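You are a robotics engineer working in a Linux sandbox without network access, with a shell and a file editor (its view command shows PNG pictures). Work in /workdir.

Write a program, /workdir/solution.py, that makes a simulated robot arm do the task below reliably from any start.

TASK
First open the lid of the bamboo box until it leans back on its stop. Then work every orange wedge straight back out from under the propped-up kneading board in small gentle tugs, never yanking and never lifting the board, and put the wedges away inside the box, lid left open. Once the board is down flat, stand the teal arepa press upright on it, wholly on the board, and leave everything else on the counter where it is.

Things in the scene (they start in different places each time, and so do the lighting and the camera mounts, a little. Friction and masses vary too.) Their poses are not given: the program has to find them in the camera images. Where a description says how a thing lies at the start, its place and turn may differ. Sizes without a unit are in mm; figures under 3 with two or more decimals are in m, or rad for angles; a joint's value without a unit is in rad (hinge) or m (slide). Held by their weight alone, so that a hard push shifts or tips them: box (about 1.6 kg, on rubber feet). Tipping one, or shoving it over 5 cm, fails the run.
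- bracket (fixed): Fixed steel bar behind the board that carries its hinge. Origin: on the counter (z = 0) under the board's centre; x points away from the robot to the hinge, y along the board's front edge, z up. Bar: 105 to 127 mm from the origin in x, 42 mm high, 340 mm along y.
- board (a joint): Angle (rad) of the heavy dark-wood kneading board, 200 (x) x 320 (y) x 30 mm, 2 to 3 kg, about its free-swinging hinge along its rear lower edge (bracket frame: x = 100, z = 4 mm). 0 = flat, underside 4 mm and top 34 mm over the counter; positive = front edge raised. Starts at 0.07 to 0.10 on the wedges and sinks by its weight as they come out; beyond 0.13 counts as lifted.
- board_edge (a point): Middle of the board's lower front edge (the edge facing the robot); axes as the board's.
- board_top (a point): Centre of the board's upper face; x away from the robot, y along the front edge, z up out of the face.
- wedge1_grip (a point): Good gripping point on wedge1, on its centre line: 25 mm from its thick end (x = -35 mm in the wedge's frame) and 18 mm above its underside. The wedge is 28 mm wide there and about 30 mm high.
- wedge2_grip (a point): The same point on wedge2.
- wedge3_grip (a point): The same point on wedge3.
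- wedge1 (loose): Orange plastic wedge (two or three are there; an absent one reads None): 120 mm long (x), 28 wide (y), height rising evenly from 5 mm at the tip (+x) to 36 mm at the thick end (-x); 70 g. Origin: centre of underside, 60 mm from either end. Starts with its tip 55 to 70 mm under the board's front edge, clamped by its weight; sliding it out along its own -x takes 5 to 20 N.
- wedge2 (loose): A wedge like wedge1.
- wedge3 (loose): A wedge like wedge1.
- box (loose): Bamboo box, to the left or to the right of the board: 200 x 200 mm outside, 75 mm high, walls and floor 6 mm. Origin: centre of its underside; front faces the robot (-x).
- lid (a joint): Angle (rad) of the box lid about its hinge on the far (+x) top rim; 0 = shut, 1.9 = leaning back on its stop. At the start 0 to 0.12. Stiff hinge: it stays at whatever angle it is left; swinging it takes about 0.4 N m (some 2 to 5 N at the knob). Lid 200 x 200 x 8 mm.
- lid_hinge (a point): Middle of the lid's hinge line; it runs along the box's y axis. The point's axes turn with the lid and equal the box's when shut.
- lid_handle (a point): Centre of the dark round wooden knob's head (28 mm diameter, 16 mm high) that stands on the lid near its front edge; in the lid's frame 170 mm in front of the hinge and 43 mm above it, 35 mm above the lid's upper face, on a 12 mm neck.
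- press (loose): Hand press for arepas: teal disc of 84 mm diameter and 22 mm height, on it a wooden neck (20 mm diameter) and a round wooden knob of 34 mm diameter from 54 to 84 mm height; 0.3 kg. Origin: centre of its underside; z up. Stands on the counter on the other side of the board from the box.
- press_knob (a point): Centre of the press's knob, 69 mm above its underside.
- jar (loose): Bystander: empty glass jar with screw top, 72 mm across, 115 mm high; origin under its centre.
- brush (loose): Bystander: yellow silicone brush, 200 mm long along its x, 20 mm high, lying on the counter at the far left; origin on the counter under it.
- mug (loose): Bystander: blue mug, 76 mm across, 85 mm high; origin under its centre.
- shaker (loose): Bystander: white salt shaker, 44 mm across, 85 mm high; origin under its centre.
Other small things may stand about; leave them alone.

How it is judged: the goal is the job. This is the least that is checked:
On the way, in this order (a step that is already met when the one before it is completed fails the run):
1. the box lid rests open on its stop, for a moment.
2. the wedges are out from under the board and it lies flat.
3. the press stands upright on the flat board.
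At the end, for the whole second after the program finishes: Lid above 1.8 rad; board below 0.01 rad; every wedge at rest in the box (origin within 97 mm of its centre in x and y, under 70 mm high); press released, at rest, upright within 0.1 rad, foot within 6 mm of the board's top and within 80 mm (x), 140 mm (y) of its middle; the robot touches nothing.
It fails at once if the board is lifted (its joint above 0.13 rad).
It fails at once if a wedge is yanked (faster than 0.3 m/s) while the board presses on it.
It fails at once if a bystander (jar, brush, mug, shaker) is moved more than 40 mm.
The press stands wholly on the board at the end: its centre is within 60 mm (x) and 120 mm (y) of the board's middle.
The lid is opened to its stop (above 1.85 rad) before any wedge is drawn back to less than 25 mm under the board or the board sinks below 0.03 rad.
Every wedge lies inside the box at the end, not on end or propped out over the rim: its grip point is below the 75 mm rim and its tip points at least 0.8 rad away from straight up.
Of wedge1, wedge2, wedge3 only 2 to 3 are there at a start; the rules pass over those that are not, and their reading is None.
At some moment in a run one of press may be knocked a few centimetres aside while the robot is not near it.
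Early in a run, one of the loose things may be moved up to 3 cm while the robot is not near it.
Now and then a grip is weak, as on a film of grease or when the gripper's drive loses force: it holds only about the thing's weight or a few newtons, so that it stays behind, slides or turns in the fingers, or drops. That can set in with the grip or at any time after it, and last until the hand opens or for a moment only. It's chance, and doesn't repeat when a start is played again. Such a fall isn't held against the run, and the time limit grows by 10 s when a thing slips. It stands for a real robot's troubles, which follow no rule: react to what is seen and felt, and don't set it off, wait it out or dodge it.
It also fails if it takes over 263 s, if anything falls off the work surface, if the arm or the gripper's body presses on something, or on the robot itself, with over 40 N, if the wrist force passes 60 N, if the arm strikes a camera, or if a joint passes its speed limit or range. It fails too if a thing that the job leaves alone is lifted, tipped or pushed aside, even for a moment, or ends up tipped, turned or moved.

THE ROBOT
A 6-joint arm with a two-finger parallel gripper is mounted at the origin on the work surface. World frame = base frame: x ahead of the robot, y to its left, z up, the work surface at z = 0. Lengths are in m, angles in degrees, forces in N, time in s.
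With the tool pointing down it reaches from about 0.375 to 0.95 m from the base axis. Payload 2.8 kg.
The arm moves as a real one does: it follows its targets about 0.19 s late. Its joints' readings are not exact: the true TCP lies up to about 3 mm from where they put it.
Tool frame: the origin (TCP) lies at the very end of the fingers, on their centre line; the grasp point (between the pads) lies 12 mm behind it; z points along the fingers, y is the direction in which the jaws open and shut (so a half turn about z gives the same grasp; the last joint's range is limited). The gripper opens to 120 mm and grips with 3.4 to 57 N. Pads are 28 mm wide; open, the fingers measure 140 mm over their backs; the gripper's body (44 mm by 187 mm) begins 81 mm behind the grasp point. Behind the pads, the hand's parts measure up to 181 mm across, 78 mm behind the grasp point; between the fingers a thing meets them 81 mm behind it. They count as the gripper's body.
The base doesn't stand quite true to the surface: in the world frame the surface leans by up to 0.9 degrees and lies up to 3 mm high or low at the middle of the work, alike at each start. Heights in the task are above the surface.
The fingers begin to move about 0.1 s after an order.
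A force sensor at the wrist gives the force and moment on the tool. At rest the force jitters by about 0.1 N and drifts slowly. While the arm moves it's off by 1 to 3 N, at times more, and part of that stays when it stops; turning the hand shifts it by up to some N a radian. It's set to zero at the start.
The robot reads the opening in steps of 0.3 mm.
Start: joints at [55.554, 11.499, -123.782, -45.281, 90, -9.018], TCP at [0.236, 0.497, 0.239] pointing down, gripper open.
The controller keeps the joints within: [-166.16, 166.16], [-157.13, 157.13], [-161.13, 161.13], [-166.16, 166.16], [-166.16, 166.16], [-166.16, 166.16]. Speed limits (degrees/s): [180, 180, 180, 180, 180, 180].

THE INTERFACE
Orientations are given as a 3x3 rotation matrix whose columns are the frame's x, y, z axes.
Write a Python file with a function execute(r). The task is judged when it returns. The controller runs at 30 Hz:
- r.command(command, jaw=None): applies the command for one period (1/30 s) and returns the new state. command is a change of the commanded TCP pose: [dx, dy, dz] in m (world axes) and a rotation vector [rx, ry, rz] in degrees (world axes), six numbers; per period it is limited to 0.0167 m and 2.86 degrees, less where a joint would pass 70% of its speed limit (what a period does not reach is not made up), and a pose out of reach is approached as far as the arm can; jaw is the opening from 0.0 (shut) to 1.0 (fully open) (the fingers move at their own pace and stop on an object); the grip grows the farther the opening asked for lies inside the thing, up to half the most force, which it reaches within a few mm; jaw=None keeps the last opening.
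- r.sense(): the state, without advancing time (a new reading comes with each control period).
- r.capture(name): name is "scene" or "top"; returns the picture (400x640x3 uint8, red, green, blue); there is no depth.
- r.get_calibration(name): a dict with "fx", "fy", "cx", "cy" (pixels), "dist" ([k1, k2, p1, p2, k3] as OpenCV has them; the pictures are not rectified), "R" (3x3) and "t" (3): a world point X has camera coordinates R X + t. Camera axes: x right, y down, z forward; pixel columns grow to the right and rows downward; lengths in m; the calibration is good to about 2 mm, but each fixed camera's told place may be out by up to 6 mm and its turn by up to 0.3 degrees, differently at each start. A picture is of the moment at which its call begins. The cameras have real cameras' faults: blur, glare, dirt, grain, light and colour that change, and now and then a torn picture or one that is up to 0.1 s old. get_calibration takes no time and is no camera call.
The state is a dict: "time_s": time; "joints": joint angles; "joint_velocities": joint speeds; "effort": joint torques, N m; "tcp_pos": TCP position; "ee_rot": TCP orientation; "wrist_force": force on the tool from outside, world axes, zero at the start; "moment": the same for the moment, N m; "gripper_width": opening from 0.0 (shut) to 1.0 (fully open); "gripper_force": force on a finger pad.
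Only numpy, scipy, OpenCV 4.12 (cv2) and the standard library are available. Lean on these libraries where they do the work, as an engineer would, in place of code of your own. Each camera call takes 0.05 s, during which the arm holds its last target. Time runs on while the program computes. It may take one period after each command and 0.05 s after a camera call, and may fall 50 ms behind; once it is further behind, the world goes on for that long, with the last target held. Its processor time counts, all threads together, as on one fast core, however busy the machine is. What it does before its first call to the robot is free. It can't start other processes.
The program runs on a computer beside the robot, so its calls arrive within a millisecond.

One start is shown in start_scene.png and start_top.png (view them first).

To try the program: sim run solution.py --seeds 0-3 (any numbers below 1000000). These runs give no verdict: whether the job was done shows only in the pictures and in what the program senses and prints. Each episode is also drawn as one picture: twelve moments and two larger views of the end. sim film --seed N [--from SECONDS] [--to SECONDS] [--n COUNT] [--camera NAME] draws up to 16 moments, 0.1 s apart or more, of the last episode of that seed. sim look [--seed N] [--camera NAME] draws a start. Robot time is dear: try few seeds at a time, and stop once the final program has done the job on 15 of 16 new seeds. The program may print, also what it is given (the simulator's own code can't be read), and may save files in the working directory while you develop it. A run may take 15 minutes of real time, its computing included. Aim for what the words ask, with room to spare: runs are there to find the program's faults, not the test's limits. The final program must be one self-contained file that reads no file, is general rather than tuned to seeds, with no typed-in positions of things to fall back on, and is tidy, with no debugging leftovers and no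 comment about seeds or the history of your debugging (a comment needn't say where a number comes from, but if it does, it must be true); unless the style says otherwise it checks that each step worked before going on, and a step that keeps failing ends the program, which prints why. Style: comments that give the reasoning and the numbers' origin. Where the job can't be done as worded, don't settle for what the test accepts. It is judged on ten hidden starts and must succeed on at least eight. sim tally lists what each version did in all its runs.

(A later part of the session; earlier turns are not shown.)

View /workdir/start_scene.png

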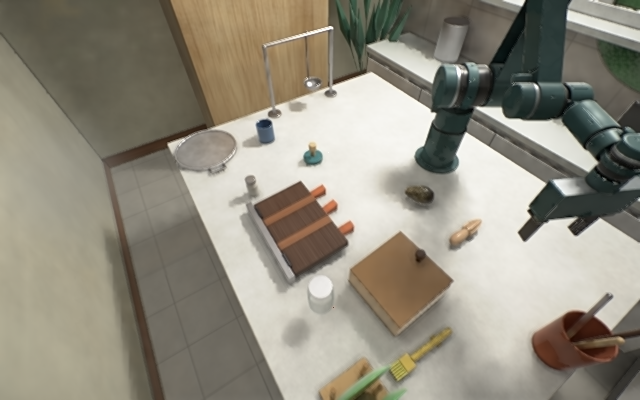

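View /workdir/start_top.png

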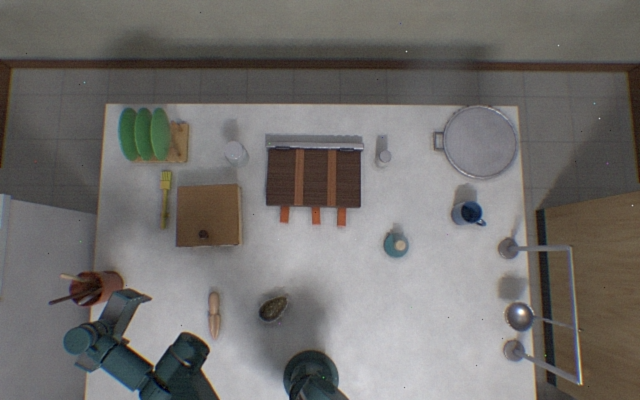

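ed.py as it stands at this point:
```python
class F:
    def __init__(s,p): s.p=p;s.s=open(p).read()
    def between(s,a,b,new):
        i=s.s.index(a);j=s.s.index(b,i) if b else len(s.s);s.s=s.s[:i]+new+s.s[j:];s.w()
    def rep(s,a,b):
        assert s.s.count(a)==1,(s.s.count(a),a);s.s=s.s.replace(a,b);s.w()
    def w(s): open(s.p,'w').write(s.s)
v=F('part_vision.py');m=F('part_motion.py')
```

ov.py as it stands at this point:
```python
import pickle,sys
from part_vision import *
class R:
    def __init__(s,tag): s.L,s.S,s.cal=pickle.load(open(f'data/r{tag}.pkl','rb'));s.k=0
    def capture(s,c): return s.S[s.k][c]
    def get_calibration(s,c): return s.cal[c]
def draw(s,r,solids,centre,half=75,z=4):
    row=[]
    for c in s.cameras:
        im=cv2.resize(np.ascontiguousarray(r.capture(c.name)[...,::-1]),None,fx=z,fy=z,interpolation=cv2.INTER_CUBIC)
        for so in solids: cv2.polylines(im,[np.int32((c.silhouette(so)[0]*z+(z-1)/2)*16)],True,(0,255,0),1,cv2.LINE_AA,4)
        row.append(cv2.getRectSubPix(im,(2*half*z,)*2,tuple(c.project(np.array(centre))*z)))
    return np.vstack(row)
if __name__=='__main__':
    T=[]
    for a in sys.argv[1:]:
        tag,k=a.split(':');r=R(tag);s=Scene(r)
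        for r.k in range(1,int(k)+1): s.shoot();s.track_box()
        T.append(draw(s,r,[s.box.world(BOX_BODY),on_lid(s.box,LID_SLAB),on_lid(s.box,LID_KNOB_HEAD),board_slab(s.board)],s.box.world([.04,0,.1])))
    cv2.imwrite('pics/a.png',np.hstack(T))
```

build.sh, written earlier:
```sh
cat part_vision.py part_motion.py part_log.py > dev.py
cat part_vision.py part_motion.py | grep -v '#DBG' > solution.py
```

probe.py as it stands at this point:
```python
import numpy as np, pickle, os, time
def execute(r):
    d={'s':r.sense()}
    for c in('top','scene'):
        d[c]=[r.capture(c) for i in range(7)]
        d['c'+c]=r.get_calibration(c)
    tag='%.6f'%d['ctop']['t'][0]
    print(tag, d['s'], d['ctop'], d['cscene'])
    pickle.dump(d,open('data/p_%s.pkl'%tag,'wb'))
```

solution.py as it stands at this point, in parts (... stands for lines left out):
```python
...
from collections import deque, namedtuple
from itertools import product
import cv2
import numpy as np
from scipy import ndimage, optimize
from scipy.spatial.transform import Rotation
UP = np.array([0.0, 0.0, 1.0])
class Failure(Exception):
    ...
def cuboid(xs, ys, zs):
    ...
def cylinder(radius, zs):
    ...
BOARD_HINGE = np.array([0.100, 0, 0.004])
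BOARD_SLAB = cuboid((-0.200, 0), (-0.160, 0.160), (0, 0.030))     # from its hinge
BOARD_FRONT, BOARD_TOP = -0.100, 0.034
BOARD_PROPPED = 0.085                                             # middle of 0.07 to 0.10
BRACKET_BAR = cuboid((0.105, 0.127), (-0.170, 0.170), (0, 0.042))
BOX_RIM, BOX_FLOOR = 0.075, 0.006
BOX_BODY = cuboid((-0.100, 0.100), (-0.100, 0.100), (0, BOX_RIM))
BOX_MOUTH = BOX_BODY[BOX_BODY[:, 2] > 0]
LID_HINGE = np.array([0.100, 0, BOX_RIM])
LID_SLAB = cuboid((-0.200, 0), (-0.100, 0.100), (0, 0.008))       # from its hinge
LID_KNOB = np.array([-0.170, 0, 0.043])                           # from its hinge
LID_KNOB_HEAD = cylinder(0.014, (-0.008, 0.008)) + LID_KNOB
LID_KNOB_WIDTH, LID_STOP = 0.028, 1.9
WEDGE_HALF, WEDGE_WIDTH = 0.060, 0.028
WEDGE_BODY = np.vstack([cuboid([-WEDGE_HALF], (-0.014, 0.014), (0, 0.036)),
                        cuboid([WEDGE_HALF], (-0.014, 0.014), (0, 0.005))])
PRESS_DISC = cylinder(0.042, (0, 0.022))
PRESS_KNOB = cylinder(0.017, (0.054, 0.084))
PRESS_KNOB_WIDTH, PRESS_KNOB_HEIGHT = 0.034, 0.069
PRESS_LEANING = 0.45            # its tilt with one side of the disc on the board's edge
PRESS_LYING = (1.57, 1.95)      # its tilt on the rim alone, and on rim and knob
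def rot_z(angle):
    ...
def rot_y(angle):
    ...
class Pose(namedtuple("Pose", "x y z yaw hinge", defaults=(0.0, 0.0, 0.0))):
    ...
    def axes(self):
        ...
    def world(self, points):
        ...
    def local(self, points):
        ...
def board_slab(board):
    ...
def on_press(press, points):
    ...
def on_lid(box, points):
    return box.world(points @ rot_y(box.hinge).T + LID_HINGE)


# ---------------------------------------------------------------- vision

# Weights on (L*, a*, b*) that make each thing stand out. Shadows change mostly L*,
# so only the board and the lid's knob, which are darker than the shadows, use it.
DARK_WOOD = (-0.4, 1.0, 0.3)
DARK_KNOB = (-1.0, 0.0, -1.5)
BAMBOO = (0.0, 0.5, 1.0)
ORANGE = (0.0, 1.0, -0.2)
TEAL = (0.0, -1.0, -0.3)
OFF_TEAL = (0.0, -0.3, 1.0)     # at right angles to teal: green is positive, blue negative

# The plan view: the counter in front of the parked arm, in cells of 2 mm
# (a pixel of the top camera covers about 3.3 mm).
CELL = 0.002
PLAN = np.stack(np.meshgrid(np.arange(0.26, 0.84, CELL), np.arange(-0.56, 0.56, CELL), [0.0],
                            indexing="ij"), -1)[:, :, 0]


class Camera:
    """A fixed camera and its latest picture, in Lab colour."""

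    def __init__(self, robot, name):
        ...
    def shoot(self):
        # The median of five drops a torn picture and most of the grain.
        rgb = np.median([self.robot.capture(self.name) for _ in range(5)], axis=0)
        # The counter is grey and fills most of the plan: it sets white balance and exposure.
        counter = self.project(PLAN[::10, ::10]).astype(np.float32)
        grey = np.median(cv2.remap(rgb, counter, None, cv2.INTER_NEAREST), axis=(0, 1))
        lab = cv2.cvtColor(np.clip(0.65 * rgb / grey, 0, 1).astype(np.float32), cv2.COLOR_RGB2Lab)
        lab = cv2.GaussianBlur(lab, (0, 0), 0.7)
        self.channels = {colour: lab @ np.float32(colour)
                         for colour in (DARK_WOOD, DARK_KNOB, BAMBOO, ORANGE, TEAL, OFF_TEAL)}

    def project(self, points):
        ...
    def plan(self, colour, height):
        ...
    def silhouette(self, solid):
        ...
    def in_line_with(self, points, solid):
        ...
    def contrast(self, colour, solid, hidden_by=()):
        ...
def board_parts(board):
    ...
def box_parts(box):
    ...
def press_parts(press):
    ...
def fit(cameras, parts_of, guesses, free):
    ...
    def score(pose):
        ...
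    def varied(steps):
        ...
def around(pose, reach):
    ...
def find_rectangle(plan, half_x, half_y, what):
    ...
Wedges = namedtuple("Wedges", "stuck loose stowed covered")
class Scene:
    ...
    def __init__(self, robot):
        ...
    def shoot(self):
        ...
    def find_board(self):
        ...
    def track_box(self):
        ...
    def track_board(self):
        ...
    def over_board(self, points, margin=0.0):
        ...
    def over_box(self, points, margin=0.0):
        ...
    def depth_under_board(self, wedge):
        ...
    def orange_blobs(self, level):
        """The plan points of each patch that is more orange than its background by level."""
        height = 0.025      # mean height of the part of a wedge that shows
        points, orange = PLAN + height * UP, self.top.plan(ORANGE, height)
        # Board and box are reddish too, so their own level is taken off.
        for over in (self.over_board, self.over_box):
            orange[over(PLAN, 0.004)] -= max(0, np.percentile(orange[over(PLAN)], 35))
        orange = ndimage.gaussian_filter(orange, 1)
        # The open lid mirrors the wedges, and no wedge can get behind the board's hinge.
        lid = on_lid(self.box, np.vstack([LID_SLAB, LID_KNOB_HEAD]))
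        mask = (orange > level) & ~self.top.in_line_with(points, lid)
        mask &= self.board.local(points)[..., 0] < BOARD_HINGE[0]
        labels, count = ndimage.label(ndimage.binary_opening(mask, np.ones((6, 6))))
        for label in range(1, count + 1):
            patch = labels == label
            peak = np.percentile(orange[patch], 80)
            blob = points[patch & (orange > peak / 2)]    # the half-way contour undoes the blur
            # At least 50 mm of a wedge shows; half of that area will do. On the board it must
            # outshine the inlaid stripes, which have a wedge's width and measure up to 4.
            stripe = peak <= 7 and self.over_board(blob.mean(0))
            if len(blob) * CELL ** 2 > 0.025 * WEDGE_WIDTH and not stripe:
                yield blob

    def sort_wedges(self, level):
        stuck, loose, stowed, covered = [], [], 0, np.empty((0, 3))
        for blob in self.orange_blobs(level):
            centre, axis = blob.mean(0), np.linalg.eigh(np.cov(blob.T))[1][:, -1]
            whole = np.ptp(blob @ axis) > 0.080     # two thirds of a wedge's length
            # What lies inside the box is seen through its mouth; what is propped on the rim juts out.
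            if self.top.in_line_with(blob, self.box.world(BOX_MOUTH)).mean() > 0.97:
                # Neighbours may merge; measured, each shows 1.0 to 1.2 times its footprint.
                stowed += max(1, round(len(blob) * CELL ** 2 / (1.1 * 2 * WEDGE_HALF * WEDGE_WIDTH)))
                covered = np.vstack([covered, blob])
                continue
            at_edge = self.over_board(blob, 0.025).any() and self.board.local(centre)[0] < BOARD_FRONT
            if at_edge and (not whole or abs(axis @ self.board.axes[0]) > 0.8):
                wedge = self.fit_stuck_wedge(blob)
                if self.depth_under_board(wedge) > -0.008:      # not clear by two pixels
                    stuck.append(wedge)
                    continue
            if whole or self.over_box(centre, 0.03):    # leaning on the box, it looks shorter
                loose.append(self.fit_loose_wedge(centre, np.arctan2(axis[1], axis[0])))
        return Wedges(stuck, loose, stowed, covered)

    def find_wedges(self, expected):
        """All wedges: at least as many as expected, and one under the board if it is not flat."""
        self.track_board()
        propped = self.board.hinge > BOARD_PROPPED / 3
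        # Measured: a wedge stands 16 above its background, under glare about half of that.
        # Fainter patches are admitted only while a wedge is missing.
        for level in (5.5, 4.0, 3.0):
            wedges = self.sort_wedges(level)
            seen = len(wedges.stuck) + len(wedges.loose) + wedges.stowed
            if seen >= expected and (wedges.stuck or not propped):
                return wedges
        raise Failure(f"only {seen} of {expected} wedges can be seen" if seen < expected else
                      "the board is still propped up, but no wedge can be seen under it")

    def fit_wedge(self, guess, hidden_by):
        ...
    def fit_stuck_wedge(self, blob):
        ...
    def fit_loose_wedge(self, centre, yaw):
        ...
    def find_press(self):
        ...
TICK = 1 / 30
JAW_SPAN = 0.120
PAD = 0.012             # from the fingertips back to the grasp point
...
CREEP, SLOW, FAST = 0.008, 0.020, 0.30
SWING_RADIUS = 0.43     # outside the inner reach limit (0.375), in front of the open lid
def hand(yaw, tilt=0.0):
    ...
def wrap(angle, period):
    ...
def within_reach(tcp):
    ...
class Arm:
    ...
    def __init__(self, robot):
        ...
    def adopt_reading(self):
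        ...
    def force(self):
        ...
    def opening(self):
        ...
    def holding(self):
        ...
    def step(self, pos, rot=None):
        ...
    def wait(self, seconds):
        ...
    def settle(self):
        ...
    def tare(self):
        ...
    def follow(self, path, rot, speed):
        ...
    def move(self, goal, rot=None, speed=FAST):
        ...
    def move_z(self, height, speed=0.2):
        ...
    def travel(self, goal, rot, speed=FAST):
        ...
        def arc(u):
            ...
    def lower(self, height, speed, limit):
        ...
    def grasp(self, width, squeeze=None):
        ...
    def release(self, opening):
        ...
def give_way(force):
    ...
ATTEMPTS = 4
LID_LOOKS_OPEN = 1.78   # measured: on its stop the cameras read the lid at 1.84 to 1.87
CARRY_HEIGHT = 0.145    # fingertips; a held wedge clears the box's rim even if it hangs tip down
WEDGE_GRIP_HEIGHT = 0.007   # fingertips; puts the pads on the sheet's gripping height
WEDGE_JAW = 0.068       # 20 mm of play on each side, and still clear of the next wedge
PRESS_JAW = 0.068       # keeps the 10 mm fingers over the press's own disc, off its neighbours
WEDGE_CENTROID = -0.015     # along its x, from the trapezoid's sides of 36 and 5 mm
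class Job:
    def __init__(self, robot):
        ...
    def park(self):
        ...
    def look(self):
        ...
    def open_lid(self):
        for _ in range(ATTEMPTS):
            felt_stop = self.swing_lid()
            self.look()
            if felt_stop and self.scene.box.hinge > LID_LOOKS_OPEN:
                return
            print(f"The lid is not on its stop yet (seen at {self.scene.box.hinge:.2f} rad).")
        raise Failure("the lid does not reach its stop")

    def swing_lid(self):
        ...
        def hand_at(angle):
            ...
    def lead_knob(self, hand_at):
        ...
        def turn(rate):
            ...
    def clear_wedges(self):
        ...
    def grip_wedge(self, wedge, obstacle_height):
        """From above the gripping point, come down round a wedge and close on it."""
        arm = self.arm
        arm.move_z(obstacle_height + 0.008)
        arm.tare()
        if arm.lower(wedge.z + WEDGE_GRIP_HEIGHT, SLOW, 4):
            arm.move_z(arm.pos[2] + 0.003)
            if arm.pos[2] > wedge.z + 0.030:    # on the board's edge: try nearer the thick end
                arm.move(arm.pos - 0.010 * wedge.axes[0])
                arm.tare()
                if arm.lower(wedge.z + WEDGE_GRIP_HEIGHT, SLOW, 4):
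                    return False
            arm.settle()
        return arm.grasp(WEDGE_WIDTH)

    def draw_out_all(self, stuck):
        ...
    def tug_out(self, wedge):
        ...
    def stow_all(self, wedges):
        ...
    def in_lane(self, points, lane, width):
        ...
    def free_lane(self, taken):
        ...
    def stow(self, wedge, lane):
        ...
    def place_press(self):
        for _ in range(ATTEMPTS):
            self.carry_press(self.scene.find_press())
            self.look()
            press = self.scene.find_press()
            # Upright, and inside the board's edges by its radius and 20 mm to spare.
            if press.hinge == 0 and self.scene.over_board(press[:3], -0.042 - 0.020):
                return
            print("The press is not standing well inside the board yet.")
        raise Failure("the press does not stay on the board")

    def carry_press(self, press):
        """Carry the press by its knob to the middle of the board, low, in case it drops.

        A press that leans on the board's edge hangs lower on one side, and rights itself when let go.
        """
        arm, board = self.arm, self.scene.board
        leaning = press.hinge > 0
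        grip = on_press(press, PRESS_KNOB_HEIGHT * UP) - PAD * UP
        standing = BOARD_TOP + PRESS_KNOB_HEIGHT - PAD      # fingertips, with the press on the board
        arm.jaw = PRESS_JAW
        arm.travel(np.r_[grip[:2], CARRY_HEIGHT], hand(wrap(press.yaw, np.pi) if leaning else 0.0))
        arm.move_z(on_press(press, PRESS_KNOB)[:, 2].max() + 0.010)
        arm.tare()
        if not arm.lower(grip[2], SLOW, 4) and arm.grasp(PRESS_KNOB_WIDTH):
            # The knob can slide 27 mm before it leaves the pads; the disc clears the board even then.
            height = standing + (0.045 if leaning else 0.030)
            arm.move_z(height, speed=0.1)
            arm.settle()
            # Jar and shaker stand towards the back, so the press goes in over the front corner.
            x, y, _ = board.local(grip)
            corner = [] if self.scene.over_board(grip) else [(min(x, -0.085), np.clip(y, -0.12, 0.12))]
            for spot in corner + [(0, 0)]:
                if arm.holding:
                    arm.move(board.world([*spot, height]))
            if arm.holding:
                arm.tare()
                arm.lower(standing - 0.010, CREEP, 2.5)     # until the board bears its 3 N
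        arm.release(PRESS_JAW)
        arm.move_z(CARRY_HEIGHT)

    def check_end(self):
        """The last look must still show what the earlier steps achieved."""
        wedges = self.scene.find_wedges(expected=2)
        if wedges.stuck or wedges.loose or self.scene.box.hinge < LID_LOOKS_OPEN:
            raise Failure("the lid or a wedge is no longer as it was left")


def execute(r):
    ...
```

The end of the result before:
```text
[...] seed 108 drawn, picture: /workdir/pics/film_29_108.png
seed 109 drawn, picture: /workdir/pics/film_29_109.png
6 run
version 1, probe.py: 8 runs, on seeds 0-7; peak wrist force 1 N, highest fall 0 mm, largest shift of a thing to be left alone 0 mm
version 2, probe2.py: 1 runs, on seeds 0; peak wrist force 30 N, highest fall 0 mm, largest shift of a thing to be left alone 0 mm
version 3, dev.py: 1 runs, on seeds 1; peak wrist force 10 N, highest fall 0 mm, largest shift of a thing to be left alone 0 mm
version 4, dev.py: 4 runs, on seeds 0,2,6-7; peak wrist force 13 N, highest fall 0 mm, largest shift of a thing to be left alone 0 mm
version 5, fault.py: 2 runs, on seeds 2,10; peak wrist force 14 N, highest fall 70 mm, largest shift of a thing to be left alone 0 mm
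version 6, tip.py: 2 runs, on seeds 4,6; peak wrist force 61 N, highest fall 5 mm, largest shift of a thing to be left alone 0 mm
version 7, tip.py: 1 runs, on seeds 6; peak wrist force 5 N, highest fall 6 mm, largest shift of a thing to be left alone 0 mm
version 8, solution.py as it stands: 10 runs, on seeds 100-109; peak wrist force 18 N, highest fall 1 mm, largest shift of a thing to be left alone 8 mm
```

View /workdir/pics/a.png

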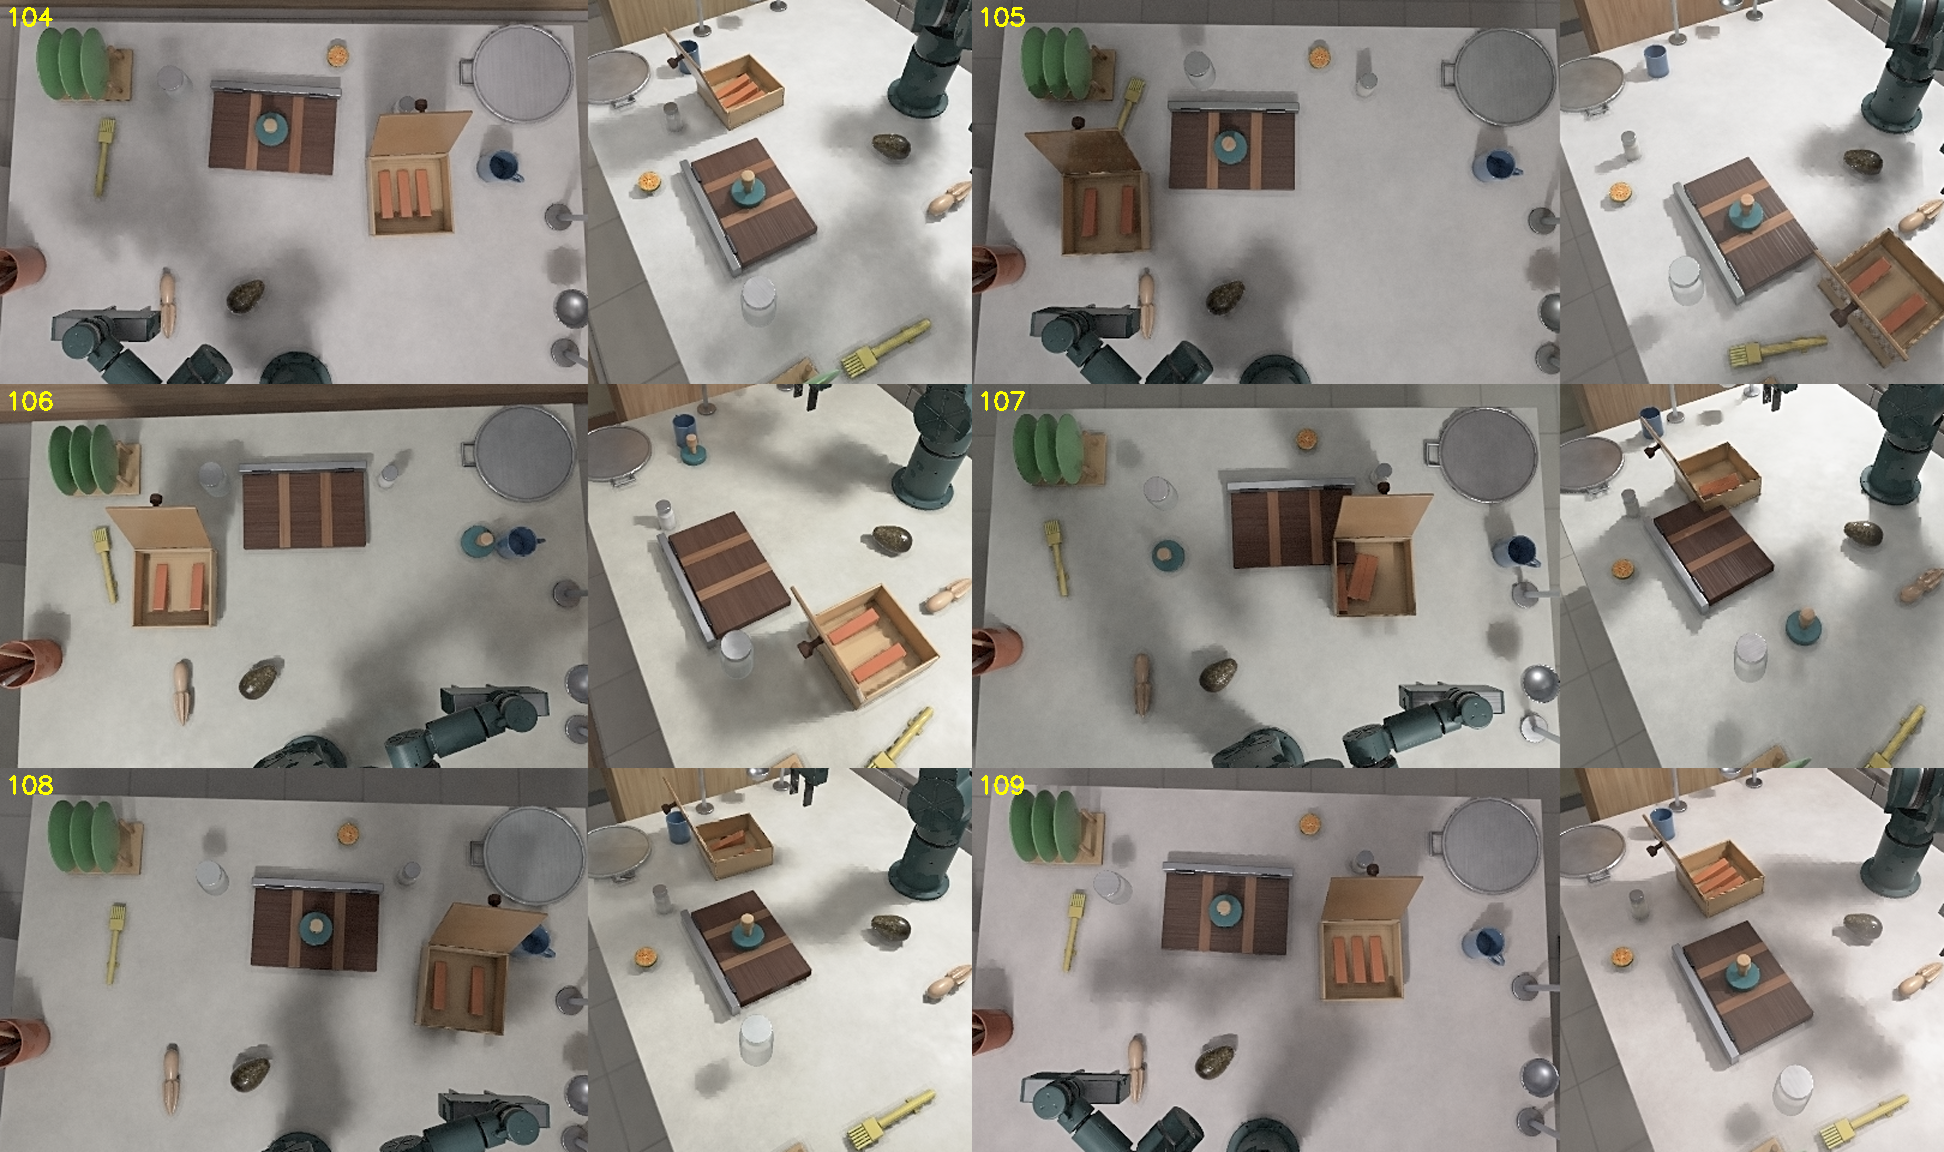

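```bash
cd /workdir; sim film --seed 107 --from 0 --to 154 --n 16 --camera top; sim film --seed 106 --from 100 --to 141 --n 12;sim film --seed 109 --from 5 --to 25 --n 12; sed -i 's/^def execute(r):/def execute(r):/' probe.py; rm -f data/p_*; sim run probe.py --seeds 106,107 >/dev/null; ls data pics
```

View /workdir/pics/film_29_107.png

```text
picture: /workdir/pics/part_1_107.png
picture: /workdir/pics/part_2_106.png
picture: /workdir/pics/part_3_109.png
data:
kin.pkl
p_-0.015124.pkl
p_0.024704.pkl
r01522.pkl
r01800.pkl
r07223.pkl
r1.pkl
r14942.pkl
r16294.pkl
r23387.pkl
s0.pkl
s1.pkl
s2.pkl
s3.pkl
s4.pkl
s5.pkl
s6.pkl
s7.pkl

pics:
a.png
b.png
film_10_1.png
film_14_0.png
film_14_2.png
film_14_6.png
film_14_7.png
film_16_10.png
film_16_2.png
film_18_4.png
film_18_6.png
film_19_6.png
film_23_100.png
film_23_101.png
film_23_102.png
film_23_103.png
film_29_104.png
film_29_105.png
film_29_106.png
film_29_107.png
film_29_108.png
film_29_109.png
film_9_0.png
k.png
look_1.png
part_0_1.png
part_1_107.png
part_2_106.png
part_3_109.png
r.png
scene.png
top.png
```

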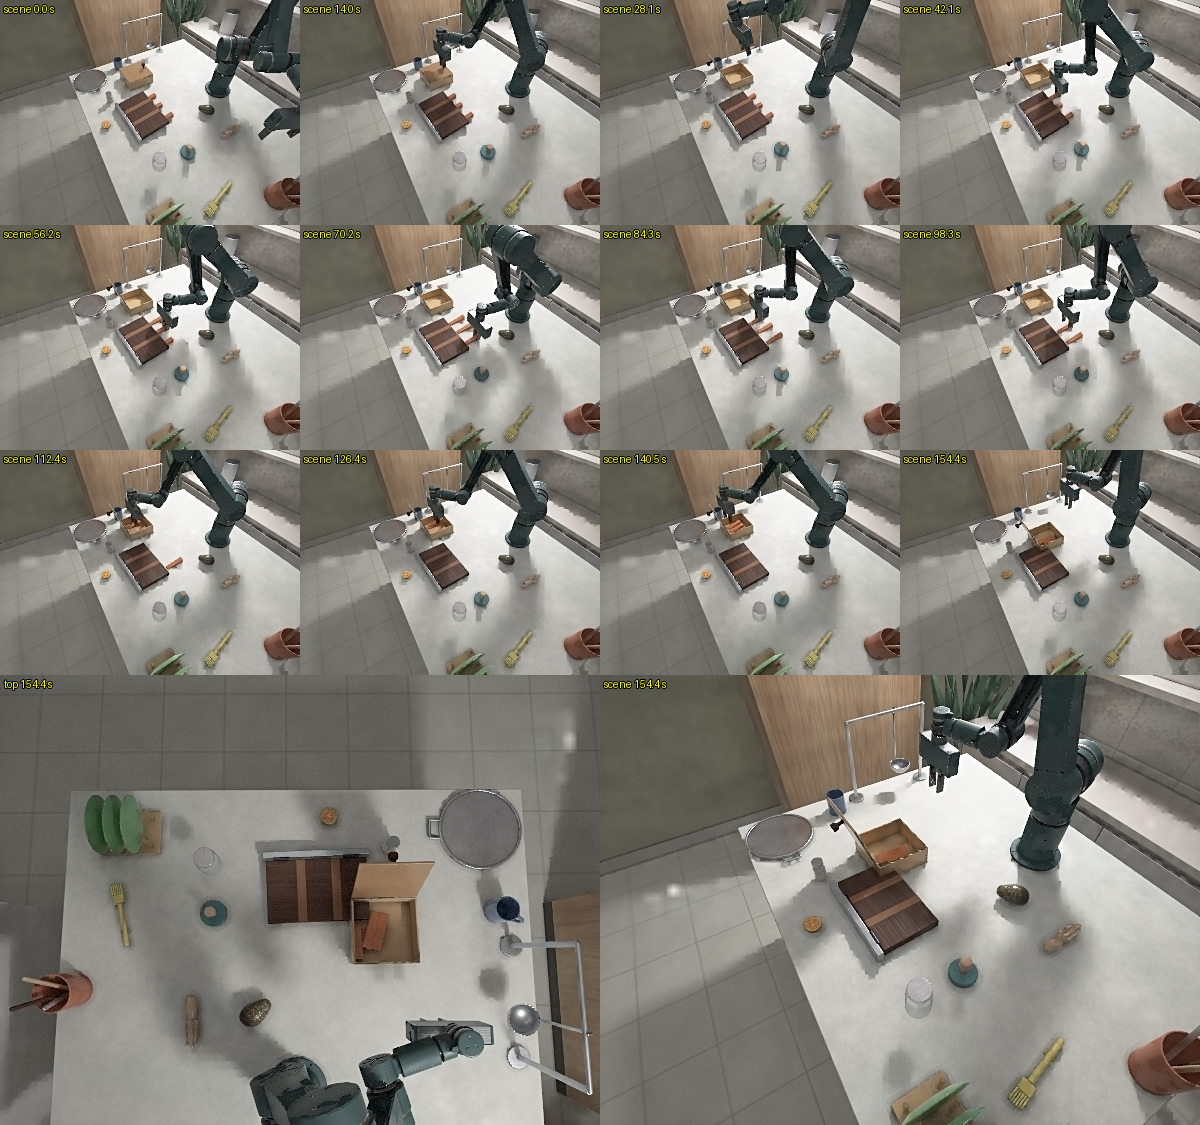

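View /workdir/pics/part_1_107.png

View /workdir/pics/part_2_106.png

View /workdir/pics/part_3_109.png

```bash
cd /workdir; sim run dev.py --seeds 107 | tail -32
```

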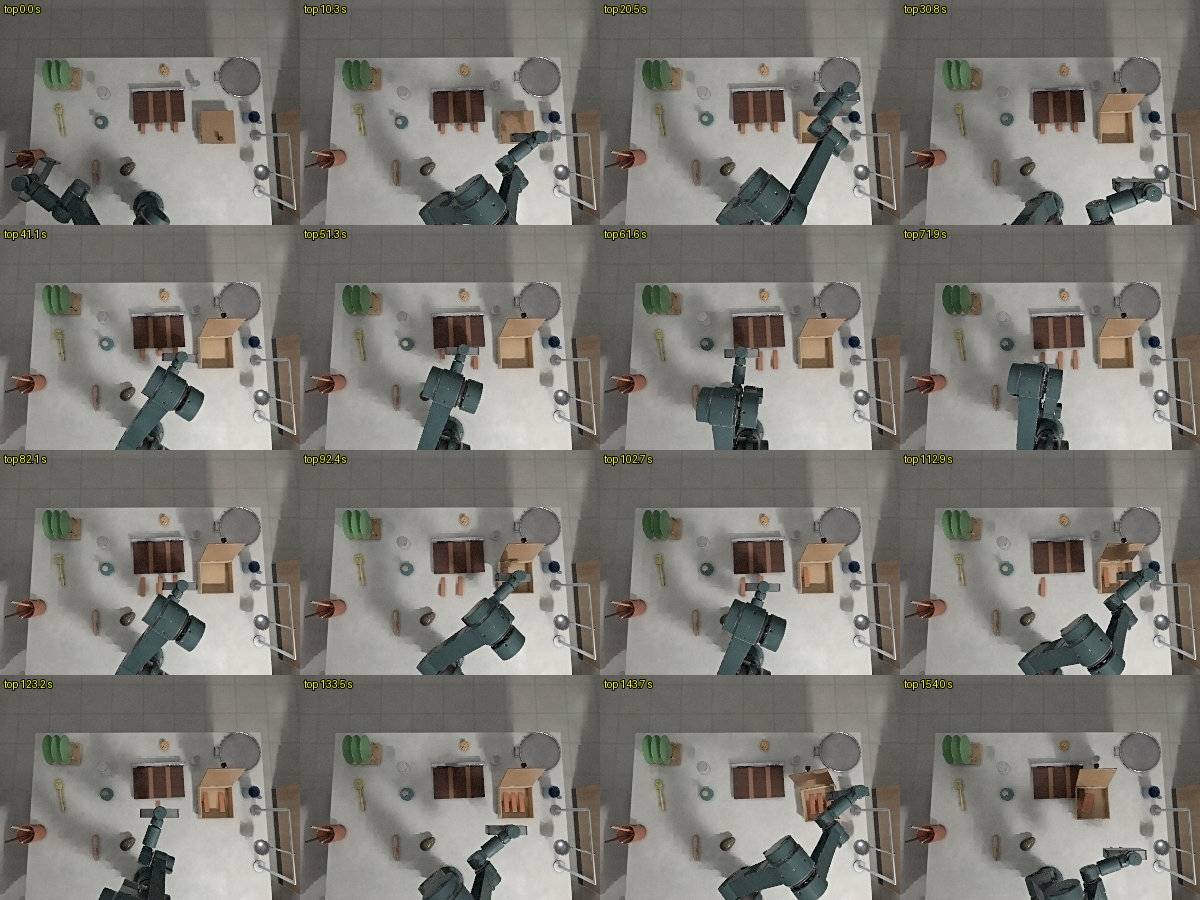

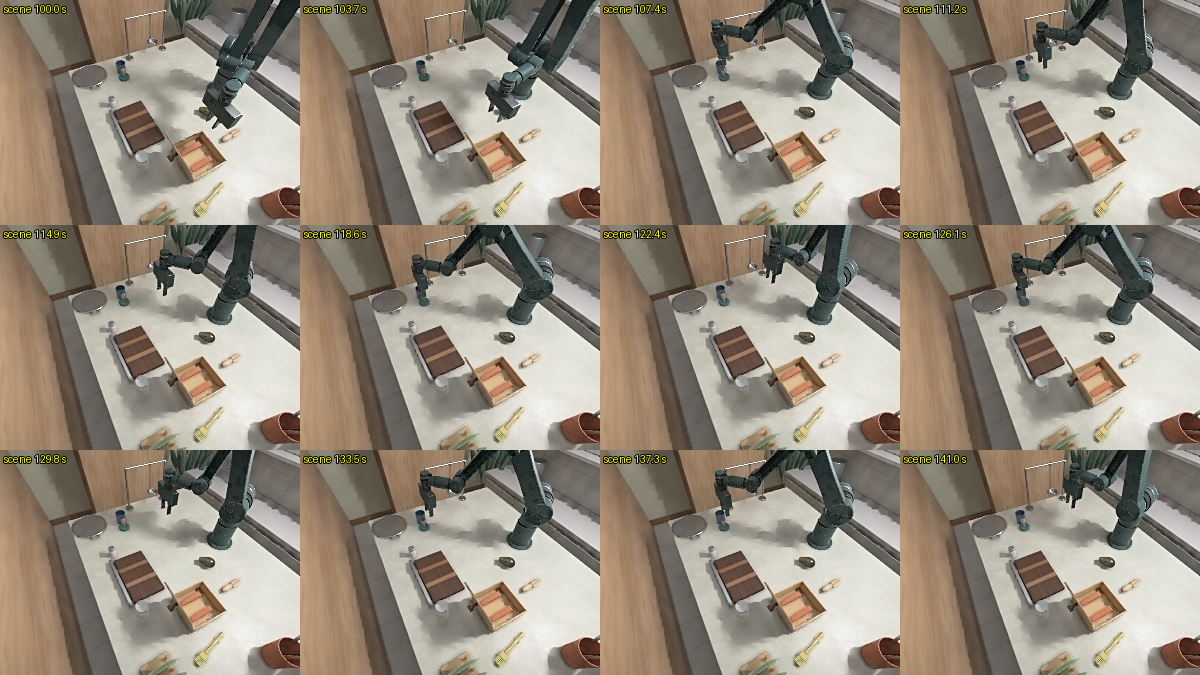

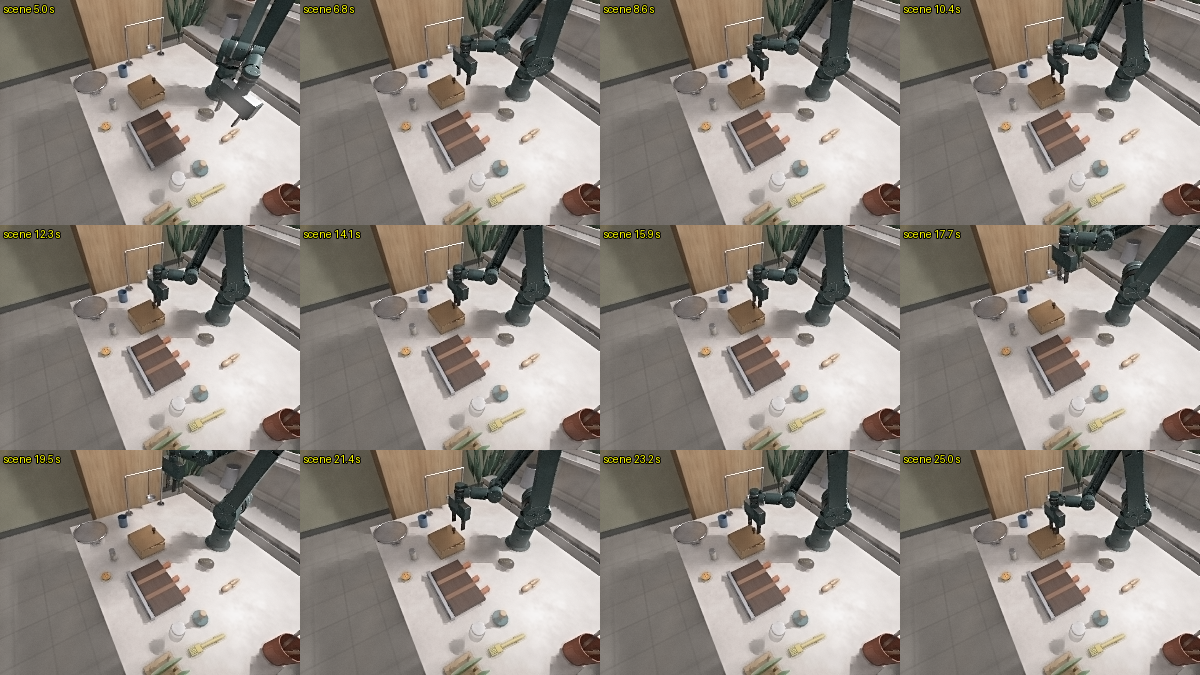

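```text
    grasp t=102.2 shift 0.0 (0) open 27.9 jaw 8.0 force 28.5 [ 0.  -0.2 -0.1] [ 0.416 -0.078  0.007]
    stowed z [ 0.4693 -0.461   0.0135] True
    grasp t=121.4 shift 0.0 (0) open 27.9 jaw 8.0 force 28.4 [-0.1  0.1 -0.3] [0.41  0.03  0.007]
    stowed z [ 0.47   -0.413   0.0135] True
    look t=134.5 [0.0004 0.0001 0.0005]
    box [ 0.4859 -0.4123  0.     -0.0187  1.8391]
    board angle -0.017
    loose [ 0.491 -0.493  0.075  3.286  0.   ] [128, 122, 265, 260, 277, 229]
    wedges 5.5 0 1 3 3.46
    grasp t=142.5 shift 0.0 (0) open 8.3 jaw 8.0 force 0.0 [-0.  -0.2 -0.2] [ 0.506 -0.49   0.082]
    A wedge was missed or dropped on the way to the box.
    look t=145.8 [0.0002 0.     0.0005]
    box [ 0.4858 -0.4125  0.     -0.0177  1.8408]
    board angle -0.017
    loose [ 0.492 -0.512  0.038  6.172  0.   ] [111, 111, 375, 376, 309, 230]
    wedges 5.5 0 1 3 3.46
    grasp t=154.1 shift 0.0 (0) open 8.6 jaw 8.0 force 9.3 [-2.1 -4.5 -2.8] [ 0.477 -0.51   0.044]
    stowed z [ 0.4716 -0.3642  0.0723] True
    look t=162.6 [0.0003 0.0001 0.0004]
    box [ 0.4825 -0.3306  0.     -0.0136  1.8537]
    board angle -0.008
    loose [ 0.485 -0.27   0.     5.95   0.   ] [817, 907, 487, 672, 203, 209]
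    wedges 5.5 0 1 0 0.0
    loose [ 0.485 -0.27   0.     5.949  0.   ] [817, 907, 487, 672, 203, 209]
    wedges 4.0 0 1 0 0.0
    loose [ 0.485 -0.27   0.     5.95   0.   ] [817, 907, 487, 672, 203, 209]
    loose [ 0.656 -0.226  0.     6.044  0.   ] [115, 149]
    wedges 3.0 0 2 0 0.0
    Stopped: only 2 of 3 wedges can be seen.
    log 15124
seed 107 drawn, picture: /workdir/pics/film_32_107.png
1 run
```

```bash
cd /workdir; python3 - <<'E'
from ed import *
v.rep("np.arange(-0.56, 0.56, CELL)","np.arange(-0.64, 0.58, CELL)")
v.rep("DARK_WOOD = (","LIGHTNESS = (1.0, 0.0, 0.0)\nDARK_WOOD = (")
v.rep("for colour in (DARK_WOOD,","for colour in (LIGHTNESS, DARK_WOOD,")
v.rep('"""The plan points of each patch that is more orange than its background by level."""','"""Strength and plan points of each patch that is more orange than its background by level."""')
v.rep("                yield blob\n","                yield peak, blob\n")
v.between("    def sort_wedges","            centre, axis",'''    def sort_wedges(self, level, expected):
        stuck, loose, stowed, covered = [], [], 0, np.empty((0, 3))
        blobs = sorted(self.orange_blobs(level), key=lambda found: -found[0])
        for strength, blob in blobs:
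''')
v.between("            if whole or self.over_box","                loose.append",'''            # The box's walls mirror the wedges faintly, so once all are accounted for only a
            # full-strength patch counts. A wedge that leans on the box looks shorter.
            missing = len(stuck) + len(loose) + stowed < expected
            vivid = strength > 0.75 * blobs[0][0]
            if (missing and vivid) if self.over_box(centre, 0.03) else (whole and (missing or vivid)):
''')
v.rep("self.sort_wedges(level)","self.sort_wedges(level, expected)")
v.s+='''
    def clutter_beside(self, press, yaw):
        """How far from bare counter it looks where the fingers would come down beside the press.

        Colour shows a thing like the mug, edges a colourless one like the jar. The board is
        lower than the fingertips and does not count.
        """
        teal, off_teal, light = (self.top.plan(c, 0.022) for c in (TEAL, OFF_TEAL, LIGHTNESS))
        clutter = np.hypot(teal, off_teal) + 4 * ndimage.gaussian_gradient_magnitude(light, 1)
        clutter[self.over_board(PLAN, 0.015)] = 0
        x, y, _ = np.moveaxis(abs(press._replace(yaw=yaw).local(PLAN)), -1, 0)
        return clutter[(x < 0.040) & (y > 0.055) & (y < 0.115)].mean()
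''';v.w()
v.between("    def clutter_beside",None,'''    def clutter_beside(self, press, yaws):
        """For each heading of the hand, how unlike bare counter it looks behind the fingers.

        Colour shows a thing like the mug, edges a colourless one like the jar. The board is
        lower than the fingertips and does not count.
        """
        teal, off_teal, light = (self.top.plan(c, 0.022) for c in (TEAL, OFF_TEAL, LIGHTNESS))
        clutter = np.hypot(teal, off_teal) + 4 * ndimage.gaussian_gradient_magnitude(light, 1)
        clutter[self.over_board(PLAN, 0.015)] = 0
        scores = []
        for yaw in yaws:
            x, y, _ = np.moveaxis(abs(press._replace(yaw=yaw).local(PLAN)), -1, 0)
            scores.append(clutter[(x < 0.040) & (y > 0.055) & (y < 0.125)].mean())  # a mug's size
        print('clutter', np.round(scores, 1))  #DBG
        return np.array(scores)
''')
m.rep("        return arm.grasp(WEDGE_WIDTH)\n","        # Even on its side a wedge is 17 mm thick here; anything thinner is the box's wall.\n        return arm.grasp(WEDGE_WIDTH) and arm.opening > 0.013\n")
m.rep('''        for _ in range(ATTEMPTS):
            self.carry_press(self.scene.find_press())
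''','''        yaws = np.radians(np.arange(-90, 90, 15))
        penalty = 0.5 * abs(yaws)       # other things being equal, do not turn the hand
        press = self.scene.find_press()
        for _ in range(ATTEMPTS):
            yaw = yaws[np.argmin(self.scene.clutter_beside(press, yaws) + penalty)]
            if self.reach_round_knob(press, yaw):
                self.carry_press(press)
            else:
                # A finger met something: rule out this heading and those near it.
                penalty += 100 * (abs(wrap(yaws - yaw, np.pi)) < 0.6)
            self.arm.release(PRESS_JAW)
''')
m.between("    def carry_press","    def check_end",'''    def reach_round_knob(self, press, yaw):
        """Bring the open fingers down on both sides of the knob; False if they are blocked."""
        arm, knob = self.arm, on_press(press, PRESS_KNOB)
        grip = knob.mean(axis=0) - PAD * UP
        if press.hinge > 0:     # a leaning knob has upright sides only across its lean
            yaw = wrap(press.yaw, np.pi)
        arm.jaw = PRESS_JAW
        arm.travel(np.r_[grip[:2], CARRY_HEIGHT], hand(yaw))
        arm.move_z(knob[:, 2].max() + 0.010)
        arm.tare()
        return not arm.lower(grip[2], SLOW, 2.5)

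    def carry_press(self, press):
        """Carry the press by its knob to the middle of the board, low, in case it drops."""
        arm, board = self.arm, self.scene.board
        if not arm.grasp(PRESS_KNOB_WIDTH):
            return
        standing = BOARD_TOP + PRESS_KNOB_HEIGHT - PAD      # fingertips, with the press on the board
        # The knob can slide 27 mm before it leaves the pads; the disc clears the board even then.
        # A press that leaned on the board's edge hangs lower on one side until it is set down.
        height = standing + (0.045 if press.hinge > 0 else 0.030)
        arm.move_z(height, speed=0.1)
        arm.settle()
        # Jar and shaker stand towards the back, so the press goes in over the front corner.
        x, y, _ = board.local(arm.pos)
        corner = [] if self.scene.over_board(arm.pos) else [(min(x, -0.085), np.clip(y, -0.12, 0.12))]
        for spot in corner + [(0, 0)]:
            if arm.holding:
                arm.move(board.world([*spot, height]))
        if arm.holding:
            arm.tare()
            arm.lower(standing - 0.010, CREEP, 2.5)     # until the board bears its 3 N
        print('press down', arm.pos.round(4), arm.holding)  #DBG

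''')
E
sh build.sh; sim run dev.py --seeds 106 | tail -18
cat > ob.py <<'E'
from ov import *
T=[]
for tag in sys.argv[1:]:
    r=R(tag);s=Scene(r);print('>>',tag)
    for r.k in range(1,min(len(r.S),5 if tag=='15124' else 99)):
        s.shoot();s.track_box();print('>>',[(round(float(p),1),len(b)*4) for p,b in s.orange_blobs(5.5)])
    L=r.L
    for i in range(3,len(L)):
        if abs(L[i]['tcp_pos'][2]-.057)<.001 and L[i]['gripper_force']>.15 and max(x['gripper_force'] for x in L[i-20:i])<=.15 and L[i]['gripper_width']>.27: print('>> press touch',L[i]['tcp_pos'].round(3),round(L[i]['gripper_width']*60-17,1),(np.mean([x['wrist_force'] for x in L[i:i+4]],0)-np.mean([x['wrist_force'] for x in L[i-8:i-2]],0)).round(1))
E
python3 ob.py 15124 14942 23387 01800 01522 1 | grep '>>'
```

```text
    stowed z [0.4614 0.3772 0.0148] True
    grasp t=87.9 shift 0.0 (0) open 27.9 jaw 8.0 force 28.5 [ 0.1 -0.1 -0. ] [ 0.468 -0.106  0.007]
    stowed z [0.4602 0.2812 0.0149] True
    look t=100.8 [0.0002 0.0002 0.0004]
    box [ 0.4738  0.3293  0.     -0.0148  1.8611]
    board angle -0.006
    wedges 5.5 0 0 2 2.14
    press [ 0.5707 -0.4668  0.      0.      0.    ] [-0.0029  0.0054] 668 teal 3.7 3.4
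    clutter [ 5.4  5.5  6.3  8.7 12.4 15.7 16.3 12.9  9.3  6.1  5.6  5.5]
    grasp t=112.1 shift 0.0 (0) open 33.4 jaw 8.0 force 28.5 [-0.5  0.1  0.1] [ 0.571 -0.467  0.057]
    press down [ 0.6694 -0.0058  0.0936] True
    look t=124.5 [0.0003 0.0002 0.0003]
    box [ 0.4758  0.3293  0.     -0.0141  1.8507]
    press [0.2152 0.3811 0.     0.     0.    ] [-0.0041 -0.0001] 17 teal 4.5 3.0
    Stopped: the press has fallen on its side, and this program cannot right it.
    log 24703
seed 106 drawn, picture: /workdir/pics/film_33_106.png
1 run
>> 15124
>> [(19.3, 1856), (19.4, 1884), (7.9, 1860), (19.9, 1568)]
>> [(15.0, 3280), (16.1, 3220), (16.2, 3292)]
>> [(18.9, 11632), (9.0, 2324)]
>> [(18.9, 7892), (17.5, 3728), (8.5, 1804)]
>> 14942
>> [(15.0, 1672), (15.5, 1672)]
>> [(14.1, 1800), (15.6, 1628)]
>> [(13.9, 1728), (16.6, 1632)]
>> [(16.0, 3236), (14.8, 2156)]
>> [(15.6, 3400), (16.5, 3408)]
>> [(15.7, 3508), (15.0, 2724)]
>> [(14.1, 2688), (15.7, 3544)]
>> [(14.8, 3536), (14.2, 3388)]
>> [(14.6, 3660), (14.0, 3276)]
>> press touch [ 0.542 -0.279  0.057] 2.3 [-0.1 -0.4 -0.5]
>> 23387
>> [(7.3, 2324), (18.7, 1532), (18.9, 1692)]
>> [(7.5, 2340), (18.9, 1512), (19.0, 1692)]
>> [(20.3, 3528), (7.5, 2328), (18.6, 1528)]
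>> [(19.3, 3360), (19.5, 3420), (7.0, 2140)]
>> [(18.8, 2632), (19.9, 3508), (7.1, 2288)]
>> [(17.0, 2748), (20.3, 3524), (7.7, 2244)]
>> [(18.0, 3688), (17.2, 3636), (7.1, 2028)]
>> [(18.6, 3704), (17.7, 3660), (7.3, 2080)]
>> [(18.8, 3708), (17.6, 3656), (7.9, 2092)]
>> [(18.5, 3680), (17.5, 3652), (6.9, 1740)]
>> press touch [0.499 0.476 0.057] 10.9 [-0.  -0.8  0.2]
>> press touch [0.507 0.486 0.057] 10.9 [ 0.2 -0.9  0.5]
>> 01800
>> [(14.6, 1476), (14.2, 1388)]
>> [(15.6, 3468), (15.2, 3312)]
>> [(9.3, 3068), (13.8, 3432)]
>> 01522
>> [(15.1, 1368), (15.8, 1596), (15.5, 1536)]
>> [(16.4, 3344), (16.3, 3296), (16.8, 3284)]
>> [(14.0, 3720), (13.9, 3756), (13.8, 3688)]
>> [(14.4, 3700), (14.1, 3744), (13.8, 3688)]
>> press touch [ 0.431 -0.389  0.057] 3.7 [0.1 0.8 0.6]
>> 1
>> [(18.0, 1880), (17.7, 1612), (17.5, 1672)]
>> [(18.6, 3440), (18.1, 3424), (17.9, 1560)]
>> [(18.5, 3436), (17.9, 3420), (17.7, 1568)]
>> [(18.6, 3436), (17.9, 3420), (18.2, 2208)]
>> [(18.6, 3448), (17.9, 3416), (18.3, 2228)]
>> [(18.8, 3436), (17.9, 3440), (18.6, 3444)]
>> [(18.5, 3372), (18.7, 3424), (17.8, 3404)]
>> press touch [ 0.53  -0.292  0.057] 8.0 [ 0.2 -0.5 -0.4]
```

```bash
cd /workdir; cat > op2.py <<'E'
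from ov import *
T=[]
for tag,k in(('24703',3),('24703',4),('16294',2),('1',3)):
    r=R(tag);s=Scene(r);r.k=k
    s.shoot();rgb=cv2.remap(r.capture('top'),s.top.project(PLAN+.025*UP).astype('f'),None,1)[...,::-1]
    cm=lambda o:cv2.applyColorMap(np.clip(o*12,0,255).astype(np.uint8),cv2.COLORMAP_TURBO)
    t=s.top.plan(TEAL,.022)-abs(s.top.plan(OFF_TEAL,.022))
    T.append(np.hstack([x[::-1,::-1] for x in(rgb,cm(t),cm(s.top.plan(ORANGE,.022)+5))]))
cv2.imwrite('pics/a.png',np.vstack(T))
E
python3 op2.py >/dev/null
```

View /workdir/pics/a.png

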